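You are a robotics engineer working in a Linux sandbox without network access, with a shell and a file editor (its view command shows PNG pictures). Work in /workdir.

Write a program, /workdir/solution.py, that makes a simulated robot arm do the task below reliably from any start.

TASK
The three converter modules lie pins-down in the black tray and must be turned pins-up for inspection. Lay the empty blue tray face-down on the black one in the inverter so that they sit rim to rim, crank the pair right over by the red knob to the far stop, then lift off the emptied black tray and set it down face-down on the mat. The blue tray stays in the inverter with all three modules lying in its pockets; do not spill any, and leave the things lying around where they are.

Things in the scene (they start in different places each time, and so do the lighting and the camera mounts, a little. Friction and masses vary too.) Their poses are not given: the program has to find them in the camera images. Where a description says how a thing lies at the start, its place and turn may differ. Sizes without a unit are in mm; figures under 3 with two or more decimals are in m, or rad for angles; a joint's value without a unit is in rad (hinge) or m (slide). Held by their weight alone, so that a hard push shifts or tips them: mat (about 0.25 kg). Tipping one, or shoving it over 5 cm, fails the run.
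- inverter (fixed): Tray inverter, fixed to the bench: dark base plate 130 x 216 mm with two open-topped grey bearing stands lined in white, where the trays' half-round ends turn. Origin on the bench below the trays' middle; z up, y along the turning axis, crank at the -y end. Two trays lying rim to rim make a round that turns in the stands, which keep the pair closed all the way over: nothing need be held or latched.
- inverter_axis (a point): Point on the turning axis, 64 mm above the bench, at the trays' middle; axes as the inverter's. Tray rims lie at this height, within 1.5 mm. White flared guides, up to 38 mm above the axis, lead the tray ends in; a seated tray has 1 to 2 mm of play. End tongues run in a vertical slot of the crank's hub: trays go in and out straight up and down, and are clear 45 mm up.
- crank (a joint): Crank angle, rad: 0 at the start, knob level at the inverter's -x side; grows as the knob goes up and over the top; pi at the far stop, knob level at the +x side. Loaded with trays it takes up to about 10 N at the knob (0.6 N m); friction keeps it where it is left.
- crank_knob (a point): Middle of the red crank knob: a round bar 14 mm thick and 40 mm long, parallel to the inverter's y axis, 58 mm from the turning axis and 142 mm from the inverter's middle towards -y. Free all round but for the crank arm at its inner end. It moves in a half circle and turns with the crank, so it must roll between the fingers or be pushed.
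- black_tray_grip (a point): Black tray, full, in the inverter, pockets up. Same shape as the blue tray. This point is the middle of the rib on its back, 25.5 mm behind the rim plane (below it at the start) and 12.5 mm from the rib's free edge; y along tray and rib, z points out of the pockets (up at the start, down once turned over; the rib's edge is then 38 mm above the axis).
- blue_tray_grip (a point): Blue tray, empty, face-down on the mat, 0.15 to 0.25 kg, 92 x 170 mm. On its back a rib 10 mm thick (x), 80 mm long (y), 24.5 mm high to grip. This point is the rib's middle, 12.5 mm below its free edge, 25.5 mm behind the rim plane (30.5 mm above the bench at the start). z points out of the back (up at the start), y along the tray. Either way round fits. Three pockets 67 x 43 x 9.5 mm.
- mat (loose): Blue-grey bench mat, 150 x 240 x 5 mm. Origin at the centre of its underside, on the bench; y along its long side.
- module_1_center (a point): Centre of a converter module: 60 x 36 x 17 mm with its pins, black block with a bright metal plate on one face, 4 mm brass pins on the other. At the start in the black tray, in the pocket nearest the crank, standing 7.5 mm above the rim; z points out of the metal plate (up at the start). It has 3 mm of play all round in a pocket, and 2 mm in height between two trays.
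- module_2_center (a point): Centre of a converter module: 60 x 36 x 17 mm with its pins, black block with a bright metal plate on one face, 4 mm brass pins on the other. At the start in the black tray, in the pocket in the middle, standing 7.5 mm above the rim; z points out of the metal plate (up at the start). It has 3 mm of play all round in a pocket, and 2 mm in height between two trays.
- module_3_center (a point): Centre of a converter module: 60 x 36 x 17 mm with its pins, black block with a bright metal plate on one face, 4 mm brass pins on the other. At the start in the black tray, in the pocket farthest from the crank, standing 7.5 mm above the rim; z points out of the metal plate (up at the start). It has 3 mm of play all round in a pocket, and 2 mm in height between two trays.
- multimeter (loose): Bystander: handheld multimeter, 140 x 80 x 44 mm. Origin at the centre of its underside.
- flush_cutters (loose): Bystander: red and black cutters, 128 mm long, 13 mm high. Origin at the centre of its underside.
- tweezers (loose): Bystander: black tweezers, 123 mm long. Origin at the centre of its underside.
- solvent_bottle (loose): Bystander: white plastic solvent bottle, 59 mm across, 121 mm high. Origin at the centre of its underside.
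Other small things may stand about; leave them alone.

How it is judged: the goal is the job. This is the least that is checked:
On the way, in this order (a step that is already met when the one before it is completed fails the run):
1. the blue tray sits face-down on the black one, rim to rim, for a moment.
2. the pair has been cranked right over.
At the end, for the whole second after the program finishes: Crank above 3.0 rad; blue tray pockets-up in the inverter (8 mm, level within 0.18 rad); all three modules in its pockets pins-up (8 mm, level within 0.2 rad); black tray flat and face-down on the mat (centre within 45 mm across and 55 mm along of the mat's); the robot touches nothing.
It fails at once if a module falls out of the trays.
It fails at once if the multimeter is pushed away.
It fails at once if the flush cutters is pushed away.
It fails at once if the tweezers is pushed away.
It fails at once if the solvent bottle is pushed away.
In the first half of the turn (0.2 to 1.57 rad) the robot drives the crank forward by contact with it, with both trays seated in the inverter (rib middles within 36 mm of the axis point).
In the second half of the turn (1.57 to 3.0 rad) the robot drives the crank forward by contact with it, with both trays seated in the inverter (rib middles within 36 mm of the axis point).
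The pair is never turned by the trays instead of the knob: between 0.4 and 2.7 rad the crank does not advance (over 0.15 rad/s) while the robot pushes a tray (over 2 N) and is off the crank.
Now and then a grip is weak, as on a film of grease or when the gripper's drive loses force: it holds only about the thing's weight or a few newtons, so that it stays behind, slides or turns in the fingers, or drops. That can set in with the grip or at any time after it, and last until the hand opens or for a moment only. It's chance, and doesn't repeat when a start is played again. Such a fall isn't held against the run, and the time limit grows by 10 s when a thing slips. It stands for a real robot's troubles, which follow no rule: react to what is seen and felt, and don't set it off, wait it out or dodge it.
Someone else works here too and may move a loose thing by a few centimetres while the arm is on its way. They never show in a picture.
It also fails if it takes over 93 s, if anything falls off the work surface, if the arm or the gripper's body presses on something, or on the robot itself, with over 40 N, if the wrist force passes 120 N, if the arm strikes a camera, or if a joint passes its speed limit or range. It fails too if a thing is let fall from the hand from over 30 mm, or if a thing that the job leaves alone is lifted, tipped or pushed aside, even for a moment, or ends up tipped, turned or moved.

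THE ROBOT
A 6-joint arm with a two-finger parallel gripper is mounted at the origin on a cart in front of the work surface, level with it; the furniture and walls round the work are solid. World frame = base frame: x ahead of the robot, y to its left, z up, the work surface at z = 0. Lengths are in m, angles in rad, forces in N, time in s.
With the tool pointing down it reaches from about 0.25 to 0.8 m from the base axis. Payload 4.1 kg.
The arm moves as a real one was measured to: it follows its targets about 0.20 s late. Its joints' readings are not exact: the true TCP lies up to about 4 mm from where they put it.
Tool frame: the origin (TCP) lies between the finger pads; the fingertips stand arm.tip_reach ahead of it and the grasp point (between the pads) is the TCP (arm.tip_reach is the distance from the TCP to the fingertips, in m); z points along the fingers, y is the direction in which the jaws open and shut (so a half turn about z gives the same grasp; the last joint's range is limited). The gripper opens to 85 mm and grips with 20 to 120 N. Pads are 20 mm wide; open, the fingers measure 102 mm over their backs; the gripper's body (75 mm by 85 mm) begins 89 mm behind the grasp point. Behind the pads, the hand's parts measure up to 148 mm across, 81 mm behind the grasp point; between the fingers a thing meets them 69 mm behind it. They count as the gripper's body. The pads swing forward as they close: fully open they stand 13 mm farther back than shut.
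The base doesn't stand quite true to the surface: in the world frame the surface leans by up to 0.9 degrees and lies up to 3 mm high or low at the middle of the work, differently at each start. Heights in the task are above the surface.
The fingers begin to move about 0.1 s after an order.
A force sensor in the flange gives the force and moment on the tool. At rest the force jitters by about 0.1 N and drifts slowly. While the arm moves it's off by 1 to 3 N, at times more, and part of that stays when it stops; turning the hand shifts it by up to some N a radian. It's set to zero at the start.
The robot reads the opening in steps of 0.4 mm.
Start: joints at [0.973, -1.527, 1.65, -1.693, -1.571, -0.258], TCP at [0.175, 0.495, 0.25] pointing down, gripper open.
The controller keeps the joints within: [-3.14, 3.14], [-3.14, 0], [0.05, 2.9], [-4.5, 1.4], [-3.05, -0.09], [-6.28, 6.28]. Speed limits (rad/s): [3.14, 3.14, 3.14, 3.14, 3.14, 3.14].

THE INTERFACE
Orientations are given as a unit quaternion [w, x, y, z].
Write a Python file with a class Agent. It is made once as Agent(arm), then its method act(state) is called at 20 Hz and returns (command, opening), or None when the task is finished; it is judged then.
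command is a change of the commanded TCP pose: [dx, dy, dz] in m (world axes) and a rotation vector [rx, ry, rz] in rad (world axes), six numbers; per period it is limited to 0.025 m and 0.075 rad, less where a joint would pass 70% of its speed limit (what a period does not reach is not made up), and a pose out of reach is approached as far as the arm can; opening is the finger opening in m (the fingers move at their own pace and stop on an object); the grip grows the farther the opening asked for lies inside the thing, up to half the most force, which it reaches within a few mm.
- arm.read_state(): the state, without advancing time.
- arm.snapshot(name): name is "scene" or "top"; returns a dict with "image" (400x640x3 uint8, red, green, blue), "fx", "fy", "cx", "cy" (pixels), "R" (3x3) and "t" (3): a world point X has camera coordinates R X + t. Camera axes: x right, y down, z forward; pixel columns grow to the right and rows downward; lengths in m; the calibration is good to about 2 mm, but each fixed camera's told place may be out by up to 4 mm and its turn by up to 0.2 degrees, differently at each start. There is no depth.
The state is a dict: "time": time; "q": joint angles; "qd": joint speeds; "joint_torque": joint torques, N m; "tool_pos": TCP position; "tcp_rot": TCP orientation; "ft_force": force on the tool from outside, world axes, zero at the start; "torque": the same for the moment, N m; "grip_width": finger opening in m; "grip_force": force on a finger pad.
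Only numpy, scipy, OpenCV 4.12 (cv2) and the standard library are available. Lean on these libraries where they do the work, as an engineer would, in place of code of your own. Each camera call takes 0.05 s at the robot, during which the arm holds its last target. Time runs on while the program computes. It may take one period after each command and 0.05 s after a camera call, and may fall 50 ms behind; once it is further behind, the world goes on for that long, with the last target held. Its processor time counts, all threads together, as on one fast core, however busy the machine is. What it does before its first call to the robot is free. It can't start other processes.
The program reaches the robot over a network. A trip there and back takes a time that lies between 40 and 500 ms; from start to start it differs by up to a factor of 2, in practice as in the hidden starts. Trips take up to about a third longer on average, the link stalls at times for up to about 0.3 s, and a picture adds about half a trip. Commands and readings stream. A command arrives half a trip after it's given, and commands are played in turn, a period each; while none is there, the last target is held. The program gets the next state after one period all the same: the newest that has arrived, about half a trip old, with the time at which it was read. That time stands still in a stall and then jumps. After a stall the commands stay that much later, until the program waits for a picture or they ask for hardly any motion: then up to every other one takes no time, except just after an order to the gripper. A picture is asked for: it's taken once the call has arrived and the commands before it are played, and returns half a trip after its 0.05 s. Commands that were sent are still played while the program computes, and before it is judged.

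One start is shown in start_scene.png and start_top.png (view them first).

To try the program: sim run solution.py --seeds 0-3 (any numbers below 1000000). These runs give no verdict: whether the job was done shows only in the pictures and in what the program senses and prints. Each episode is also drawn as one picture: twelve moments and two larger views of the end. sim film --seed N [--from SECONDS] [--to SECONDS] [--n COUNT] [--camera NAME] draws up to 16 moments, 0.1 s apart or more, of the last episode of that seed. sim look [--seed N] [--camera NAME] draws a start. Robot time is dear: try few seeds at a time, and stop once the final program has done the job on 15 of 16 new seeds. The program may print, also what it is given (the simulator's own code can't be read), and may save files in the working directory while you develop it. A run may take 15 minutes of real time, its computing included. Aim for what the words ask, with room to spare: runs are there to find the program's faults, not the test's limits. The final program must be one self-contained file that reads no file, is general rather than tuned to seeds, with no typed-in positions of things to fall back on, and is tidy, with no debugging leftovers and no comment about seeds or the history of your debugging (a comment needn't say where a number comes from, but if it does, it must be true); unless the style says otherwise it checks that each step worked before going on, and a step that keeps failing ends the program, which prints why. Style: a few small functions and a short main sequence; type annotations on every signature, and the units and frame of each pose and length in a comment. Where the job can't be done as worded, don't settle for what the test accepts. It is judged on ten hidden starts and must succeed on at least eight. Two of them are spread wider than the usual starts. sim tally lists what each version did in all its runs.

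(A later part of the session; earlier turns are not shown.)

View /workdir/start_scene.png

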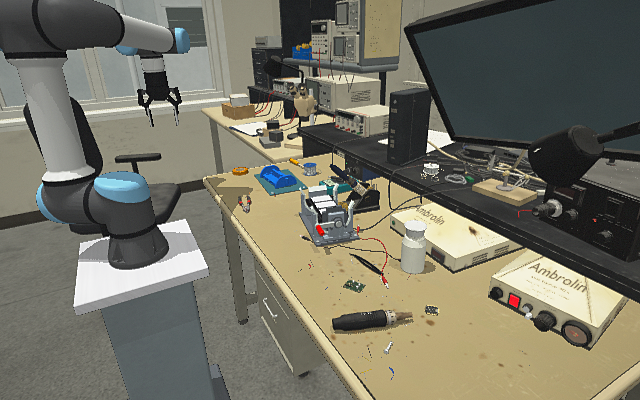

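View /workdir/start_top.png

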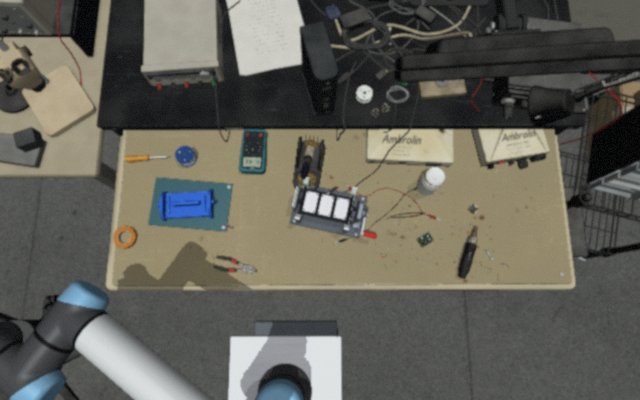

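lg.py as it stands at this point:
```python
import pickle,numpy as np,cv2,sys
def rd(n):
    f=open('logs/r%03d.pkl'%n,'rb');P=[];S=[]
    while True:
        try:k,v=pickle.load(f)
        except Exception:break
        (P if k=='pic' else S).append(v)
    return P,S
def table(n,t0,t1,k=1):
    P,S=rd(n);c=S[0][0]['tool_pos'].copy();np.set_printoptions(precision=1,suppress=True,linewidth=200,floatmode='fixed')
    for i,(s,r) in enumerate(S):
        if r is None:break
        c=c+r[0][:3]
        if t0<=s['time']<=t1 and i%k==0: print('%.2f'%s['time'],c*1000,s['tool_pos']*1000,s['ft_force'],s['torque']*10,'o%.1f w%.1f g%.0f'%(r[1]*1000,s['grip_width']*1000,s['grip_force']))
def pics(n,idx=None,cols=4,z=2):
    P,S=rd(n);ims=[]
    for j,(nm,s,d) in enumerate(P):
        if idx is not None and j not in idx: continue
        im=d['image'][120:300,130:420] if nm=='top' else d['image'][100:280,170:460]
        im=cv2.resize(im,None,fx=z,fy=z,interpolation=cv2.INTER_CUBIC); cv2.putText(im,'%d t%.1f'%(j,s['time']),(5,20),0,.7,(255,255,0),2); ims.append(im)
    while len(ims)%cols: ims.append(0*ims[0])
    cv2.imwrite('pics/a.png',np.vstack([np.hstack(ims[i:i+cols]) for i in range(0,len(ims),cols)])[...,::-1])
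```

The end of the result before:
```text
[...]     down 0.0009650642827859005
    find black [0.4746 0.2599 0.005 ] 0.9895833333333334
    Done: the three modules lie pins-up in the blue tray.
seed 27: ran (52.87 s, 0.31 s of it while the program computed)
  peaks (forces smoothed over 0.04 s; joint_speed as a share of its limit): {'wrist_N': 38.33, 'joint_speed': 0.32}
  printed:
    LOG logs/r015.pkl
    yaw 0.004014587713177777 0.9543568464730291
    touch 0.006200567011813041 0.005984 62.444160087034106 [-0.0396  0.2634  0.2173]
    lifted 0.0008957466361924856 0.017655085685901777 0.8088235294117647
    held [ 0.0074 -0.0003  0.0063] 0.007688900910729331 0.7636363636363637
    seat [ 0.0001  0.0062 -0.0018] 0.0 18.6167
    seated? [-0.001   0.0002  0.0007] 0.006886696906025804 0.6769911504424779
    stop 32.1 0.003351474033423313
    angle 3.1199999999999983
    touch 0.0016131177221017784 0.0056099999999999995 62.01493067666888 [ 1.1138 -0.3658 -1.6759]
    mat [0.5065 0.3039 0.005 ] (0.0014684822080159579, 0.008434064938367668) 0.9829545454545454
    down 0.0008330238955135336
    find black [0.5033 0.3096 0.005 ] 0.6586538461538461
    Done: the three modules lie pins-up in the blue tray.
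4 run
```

```bash
cd /workdir; python3 -c "
from lg import *
table(18,14.5,17.2,2);print();table(15,14,19,3);print();table(16,15.5,17.5,3);print();table(17,16.5,18.2,3)
"
```

```text
14.57 [504.3  -9.9 118.6] [504.2 -10.1 122.1] [-0.3  0.5 -0.8] [-0.0 -0.1 -0.0] o0.0 w6.0 g62
14.67 [504.3  -9.8 117.5] [504.2 -10.0 121.0] [-0.7  0.0 -0.9] [ 0.0 -0.0  0.0] o0.0 w6.0 g62
14.77 [504.3  -9.8 116.5] [504.2 -10.0 120.0] [-0.4  0.1 -1.2] [0.0 0.1 0.1] o0.0 w6.0 g62
14.87 [504.3  -9.7 115.5] [504.2  -9.9 119.0] [ 0.1  0.1 -1.2] [ 0.0 -0.0  0.0] o0.0 w6.0 g62
14.97 [504.3  -9.6 114.5] [504.2  -9.9 118.0] [ 0.0  0.3 -0.6] [ 0.0 -0.0  0.0] o0.0 w6.0 g62
15.07 [504.3  -9.6 113.5] [504.2  -9.8 117.0] [ 0.1  0.2 -1.4] [-0.0  0.1 -0.1] o0.0 w6.0 g62
15.17 [504.3  -9.5 112.5] [504.2  -9.7 116.0] [-0.0  0.3 -1.1] [-0.0  0.1 -0.0] o0.0 w6.0 g62
15.27 [504.3  -9.4 111.5] [504.2  -9.7 115.0] [-0.0  0.3 -0.9] [ 0.0 -0.0  0.1] o0.0 w6.0 g62
15.37 [504.3  -9.4 110.5] [504.2  -9.6 114.0] [ 0.1 -0.3 -1.0] [ 0.1 -0.0  0.0] o0.0 w6.0 g62
15.47 [504.3  -9.3 109.5] [504.2  -9.5 113.0] [-0.1 -0.0 -1.1] [-0.0  0.0 -0.1] o0.0 w6.0 g62
15.57 [504.3  -9.3 108.5] [504.2  -9.5 112.0] [ 0.0  0.0 -1.3] [ 0.1  0.1 -0.0] o0.0 w6.0 g62
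15.67 [504.3  -9.2 107.4] [504.2  -9.4 110.9] [ 0.2  0.0 -1.1] [ 0.0  0.0 -0.0] o0.0 w6.0 g62
15.77 [504.3  -9.1 106.4] [504.2  -9.3 109.9] [-0.5  0.2 -1.2] [ 0.1  0.0 -0.1] o0.0 w6.0 g62
15.87 [504.3  -9.1 105.4] [504.2  -9.3 108.9] [-0.2 -0.0 -1.0] [ 0.1  0.0 -0.0] o0.0 w6.0 g62
15.97 [504.3  -9.0 104.4] [504.2  -9.2 107.9] [-0.2 -0.1 -1.6] [-0.1  0.1 -0.0] o0.0 w6.0 g62
16.07 [504.3  -8.9 103.4] [504.2  -9.1 106.9] [-0.2  0.6 -1.1] [-0.1  0.1 -0.0] o0.0 w6.0 g62
16.17 [504.3  -8.9 102.4] [504.2  -9.1 105.9] [-0.6  0.6 -1.3] [0.0 0.1 0.1] o0.0 w6.0 g62
16.27 [504.3  -8.8 101.4] [504.2  -9.0 104.9] [-0.1 -0.4 -0.8] [-0.9  0.2 -0.1] o0.0 w6.0 g62
16.37 [504.3  -8.8 100.5] [504.3  -9.1 104.0] [-1.0 -1.7  0.7] [-5.3  1.1  0.0] o0.0 w6.0 g62
16.47 [504.3  -8.8  99.6] [504.4  -9.3 103.1] [-0.7 -3.9  2.2] [-9.8  2.1  0.2] o0.0 w6.0 g62
16.57 [504.3  -8.8  98.7] [504.5  -9.4 102.2] [-1.4 -5.6  3.8] [-14.4   2.9   0.2] o0.0 w6.0 g63
16.67 [504.3  -8.8 101.8] [504.5  -9.6 101.4] [-2.0 -7.6  5.4] [-18.4   3.8   0.2] o28.0 w6.0 g63
16.77 [504.3  -8.8 101.8] [504.6  -9.8 100.6] [-2.0 -9.0  6.7] [-22.1   4.4   0.3] o28.0 w6.0 g63
16.87 [504.3  -8.8 101.8] [504.6  -9.8 100.6] [-1.6 -8.6  5.8] [-21.2   3.7   0.1] o28.0 w6.0 g63
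16.97 [504.3  -8.8 101.8] [504.4  -9.1 101.1] [ 0.2 -0.1  0.1] [ 0.5  0.1 -0.1] o28.0 w16.8 g0
17.07 [504.3  -8.8 101.8] [504.3  -8.9 101.5] [-0.1  0.0  0.3] [ 0.0  0.1 -0.0] o28.0 w28.0 g0
17.17 [504.3  -8.8 103.0] [504.4  -8.8 101.7] [-0.0 -0.1  0.5] [0.1 0.0 0.1] o28.0 w28.0 g0

14.07 [ 414.8 -178.5  132.0] [ 414.8 -178.6  135.5] [ 0.7  1.6 -1.5] [ 0.9 -0.1 -0.0] o0.0 w6.0 g62
14.22 [ 414.8 -178.4  130.4] [ 414.8 -178.5  133.9] [ 0.4  2.2 -1.0] [ 0.9 -0.0  0.1] o0.0 w6.0 g62
14.37 [ 414.8 -178.3  129.0] [ 414.8 -178.4  132.5] [-0.2  4.5  3.1] [ 7.7  2.0 -0.3] o0.0 w6.0 g63
14.52 [ 414.8 -177.9  129.9] [ 415.0 -178.1  131.2] [-2.0  9.9  9.2] [17.8  6.3 -1.0] o0.0 w6.0 g63
14.67 [ 414.7 -177.5  129.2] [ 415.1 -177.9  130.5] [-1.9 10.5 11.7] [19.3  7.3 -1.2] o0.0 w6.0 g64
14.82 [ 414.7 -177.0  129.1] [ 415.1 -177.7  130.4] [-1.7 10.4 11.3] [17.5  5.2 -0.8] o0.0 w6.0 g64
14.97 [ 414.6 -176.6  128.7] [ 415.1 -177.3  130.0] [-1.0 10.3 10.7] [16.9  3.5 -0.6] o0.0 w6.0 g64
15.12 [ 414.6 -176.2  128.4] [ 415.1 -176.9  129.7] [-0.8  9.4 10.4] [15.2  2.5 -0.2] o0.0 w6.0 g63
15.27 [ 414.6 -175.9  127.1] [ 414.8 -176.6  129.0] [-0.0  1.4 -1.3] [0.1 0.2 0.0] o0.0 w6.0 g62
15.42 [ 414.6 -175.8  124.9] [ 414.6 -176.2  128.4] [ 0.1  2.4 -1.7] [ 0.7 -0.0  0.1] o0.0 w6.0 g62
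15.57 [ 414.6 -175.7  123.8] [ 414.6 -175.9  127.3] [-0.4  2.2 -1.5] [1.0 0.1 0.0] o0.0 w6.0 g62
15.72 [ 414.6 -175.7  122.0] [ 414.5 -175.8  125.5] [ 0.6  1.9 -1.1] [ 1.1 -0.0 -0.0] o0.0 w6.0 g62
15.87 [ 414.6 -175.6  120.5] [ 414.5 -175.7  124.0] [ 0.0  2.1 -1.4] [ 0.9 -0.0  0.0] o0.0 w6.0 g62
16.02 [ 414.6 -175.5  118.9] [ 414.5 -175.6  122.4] [ 0.3  1.7 -1.3] [0.8 0.1 0.1] o0.0 w6.0 g62
16.17 [ 414.6 -175.5  117.4] [ 414.5 -175.6  120.9] [ 0.2  1.8 -1.4] [0.9 0.1 0.1] o0.0 w6.0 g62
16.32 [ 414.6 -175.4  115.8] [ 414.5 -175.5  119.3] [-0.2  1.1 -1.1] [0.8 0.1 0.0] o0.0 w6.0 g62
16.47 [ 414.6 -175.4  114.3] [ 414.5 -175.4  117.8] [-0.6  1.9 -1.3] [1.0 0.2 0.1] o0.0 w6.0 g62
16.62 [ 414.6 -175.3  112.8] [ 414.6 -175.4  116.3] [ 0.5  2.2 -0.8] [ 1.1 -1.4 -0.3] o0.0 w6.0 g62
16.77 [ 414.6 -175.2  111.2] [ 414.6 -175.3  114.7] [ 0.9  2.4 -0.7] [ 1.2 -2.1 -0.5] o0.0 w6.0 g62
16.92 [ 414.6 -175.2  109.7] [ 414.6 -175.3  113.2] [ 1.0  2.1 -1.1] [ 1.1 -2.2 -0.5] o0.0 w6.0 g62
17.07 [ 414.6 -175.1  108.2] [ 414.6 -175.2  111.7] [ 1.4  1.8 -0.9] [ 1.2 -2.3 -0.4] o0.0 w6.0 g62
17.22 [ 414.6 -175.0  106.7] [ 414.6 -175.1  110.2] [ 1.2  2.2 -0.5] [ 1.3 -2.4 -0.5] o0.0 w6.0 g62
17.37 [ 414.6 -175.0  105.1] [ 414.6 -175.1  108.6] [ 0.9  2.2 -0.6] [ 1.3 -2.6 -0.5] o0.0 w6.0 g62
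17.52 [ 414.6 -174.9  103.6] [ 414.6 -175.0  107.1] [ 1.3  2.1 -0.9] [ 1.2 -2.5 -0.5] o0.0 w6.0 g62
17.67 [ 414.6 -174.8  102.1] [ 414.6 -174.9  105.6] [ 0.9  2.1 -1.1] [ 1.2 -2.5 -0.5] o0.0 w6.0 g62
17.82 [ 414.6 -174.7  100.5] [ 414.6 -174.8  104.0] [ 0.8  2.3 -1.0] [ 1.3 -2.6 -0.6] o0.0 w6.0 g62
17.97 [ 414.6 -174.6   99.0] [ 414.6 -174.8  102.5] [ 1.0  2.4 -1.7] [ 1.3 -2.7 -0.6] o0.0 w6.0 g62
18.07 [ 414.6 -174.6   98.0] [ 414.6 -174.7  101.5] [ 1.1  1.8 -1.3] [ 1.1 -2.7 -0.6] o0.0 w6.0 g62
18.27 [ 414.6 -174.5   97.0] [ 414.6 -174.6   99.5] [ 1.3  1.8 -0.9] [ 1.2 -3.0 -0.5] o0.0 w6.0 g62
18.42 [ 414.6 -174.4   95.1] [ 414.6 -174.6   98.6] [ 1.4  1.9 -1.1] [ 1.2 -2.9 -0.6] o0.0 w6.0 g62
18.57 [ 414.6 -174.4   97.6] [ 414.7 -174.6   97.6] [-0.9  3.5  9.0] [ 6.7  4.4 -0.2] o0.0 w6.0 g63
18.72 [ 414.6 -174.4   97.6] [ 415.2 -174.9   97.2] [-9.1  8.8 36.6] [22.2 29.2 -0.3] o28.0 w6.0 g66
18.87 [ 414.6 -174.4   97.6] [ 415.1 -174.9   97.4] [0.2 0.9 5.0] [-1.7  0.4 -0.3] o28.0 w8.2 g27

15.57 [468.9 -91.3 112.6] [468.8 -91.5 116.1] [-2.8 -1.0 -1.6] [-0.2  0.3 -0.4] o0.0 w6.0 g62
15.72 [468.9 -91.2 110.9] [468.8 -91.4 114.4] [-2.7 -0.5 -1.4] [-0.1  0.2 -0.3] o0.0 w6.0 g62
15.87 [468.9 -91.1 109.3] [468.8 -91.3 112.8] [-2.7 -0.8 -1.4] [-0.2  0.2 -0.4] o0.0 w6.0 g62
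16.02 [468.9 -91.0 107.6] [468.8 -91.2 111.1] [-2.9 -1.0 -1.6] [-0.2  0.2 -0.5] o0.0 w6.0 g62
16.17 [468.9 -90.9 105.9] [468.8 -91.1 109.4] [-2.5 -0.7 -1.9] [-0.1  0.2 -0.4] o0.0 w6.0 g62
16.32 [468.9 -90.8 104.2] [468.8 -91.0 107.7] [-2.9 -0.7 -1.7] [-0.1  0.3 -0.4] o0.0 w6.0 g62
16.47 [468.9 -90.8 102.5] [468.8 -90.9 106.0] [-2.7 -1.2 -2.1] [-0.2  0.2 -0.4] o0.0 w6.0 g62
16.62 [468.9 -90.7 100.9] [468.8 -90.8 104.4] [-2.5 -0.9 -1.5] [-0.1  0.2 -0.4] o0.0 w6.0 g62
16.77 [468.9 -90.6  99.2] [468.8 -90.7 102.7] [-2.7 -0.9 -1.5] [-0.1  0.3 -0.4] o0.0 w6.0 g62
16.92 [468.9 -90.5  97.5] [468.8 -90.6 101.0] [-2.6 -1.2 -1.5] [-0.1  0.3 -0.5] o0.0 w6.0 g62
17.07 [468.9 -90.4  95.8] [468.8 -90.5  99.3] [-2.7 -1.3 -1.2] [-0.0  0.3 -0.4] o0.0 w6.0 g62
17.22 [468.9 -90.4  97.9] [469.0 -90.5  97.9] [-6.9  0.5 13.2] [ 6.6 13.1 -0.4] o0.0 w6.0 g64
17.37 [468.9 -90.4  97.9] [469.6 -90.7  97.6] [-15.0   4.1  36.6] [16.4 36.8 -0.5] o28.0 w6.0 g66

16.57 [ 561.4 -201.4  106.8] [ 561.4 -201.5  110.3] [ 0.8  0.9 -1.6] [ 0.5 -2.8 -0.5] o0.0 w6.0 g62
16.73 [ 561.4 -201.3  105.2] [ 561.4 -201.5  108.7] [ 0.3  0.6 -2.0] [ 0.5 -2.7 -0.5] o0.0 w6.0 g62
16.88 [ 561.4 -201.2  103.5] [ 561.4 -201.4  107.0] [ 0.7  0.3 -1.6] [ 0.6 -2.6 -0.4] o0.0 w6.0 g62
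17.02 [ 561.4 -201.1  101.9] [ 561.4 -201.3  105.4] [ 0.8  0.2 -1.0] [ 0.4 -2.5 -0.5] o0.0 w6.0 g62
17.18 [ 561.4 -201.1  100.3] [ 561.4 -201.2  103.8] [ 1.0  0.2 -1.1] [ 0.4 -2.2 -0.4] o0.0 w6.0 g62
17.32 [ 561.4 -201.0   98.6] [ 561.4 -201.1  102.1] [ 0.6  0.3 -1.7] [ 0.4 -2.1 -0.4] o0.0 w6.0 g62
17.48 [ 561.4 -200.9   97.0] [ 561.4 -201.1  100.5] [ 0.9 -1.0 -0.9] [-2.7 -1.5 -0.3] o0.0 w6.0 g62
17.62 [ 561.4 -200.9   95.6] [ 561.5 -201.4   99.1] [ 0.2 -3.2  1.0] [-8.9 -1.0  0.0] o0.0 w6.0 g62
17.77 [ 561.4 -201.0   94.0] [ 561.4 -201.5   97.5] [ 0.9 -4.3 -2.5] [-14.0  -3.6  -0.6] o0.0 w6.0 g62
17.93 [ 561.4 -201.0   96.4] [ 561.6 -201.6   96.4] [-2.3 -2.2  9.6] [-5.9  7.4 -0.1] o0.0 w6.0 g63
18.07 [ 561.4 -201.0   96.4] [ 562.0 -201.7   96.2] [-7.2  1.8 26.8] [ 4.6 22.8 -0.1] o28.0 w6.0 g65
```

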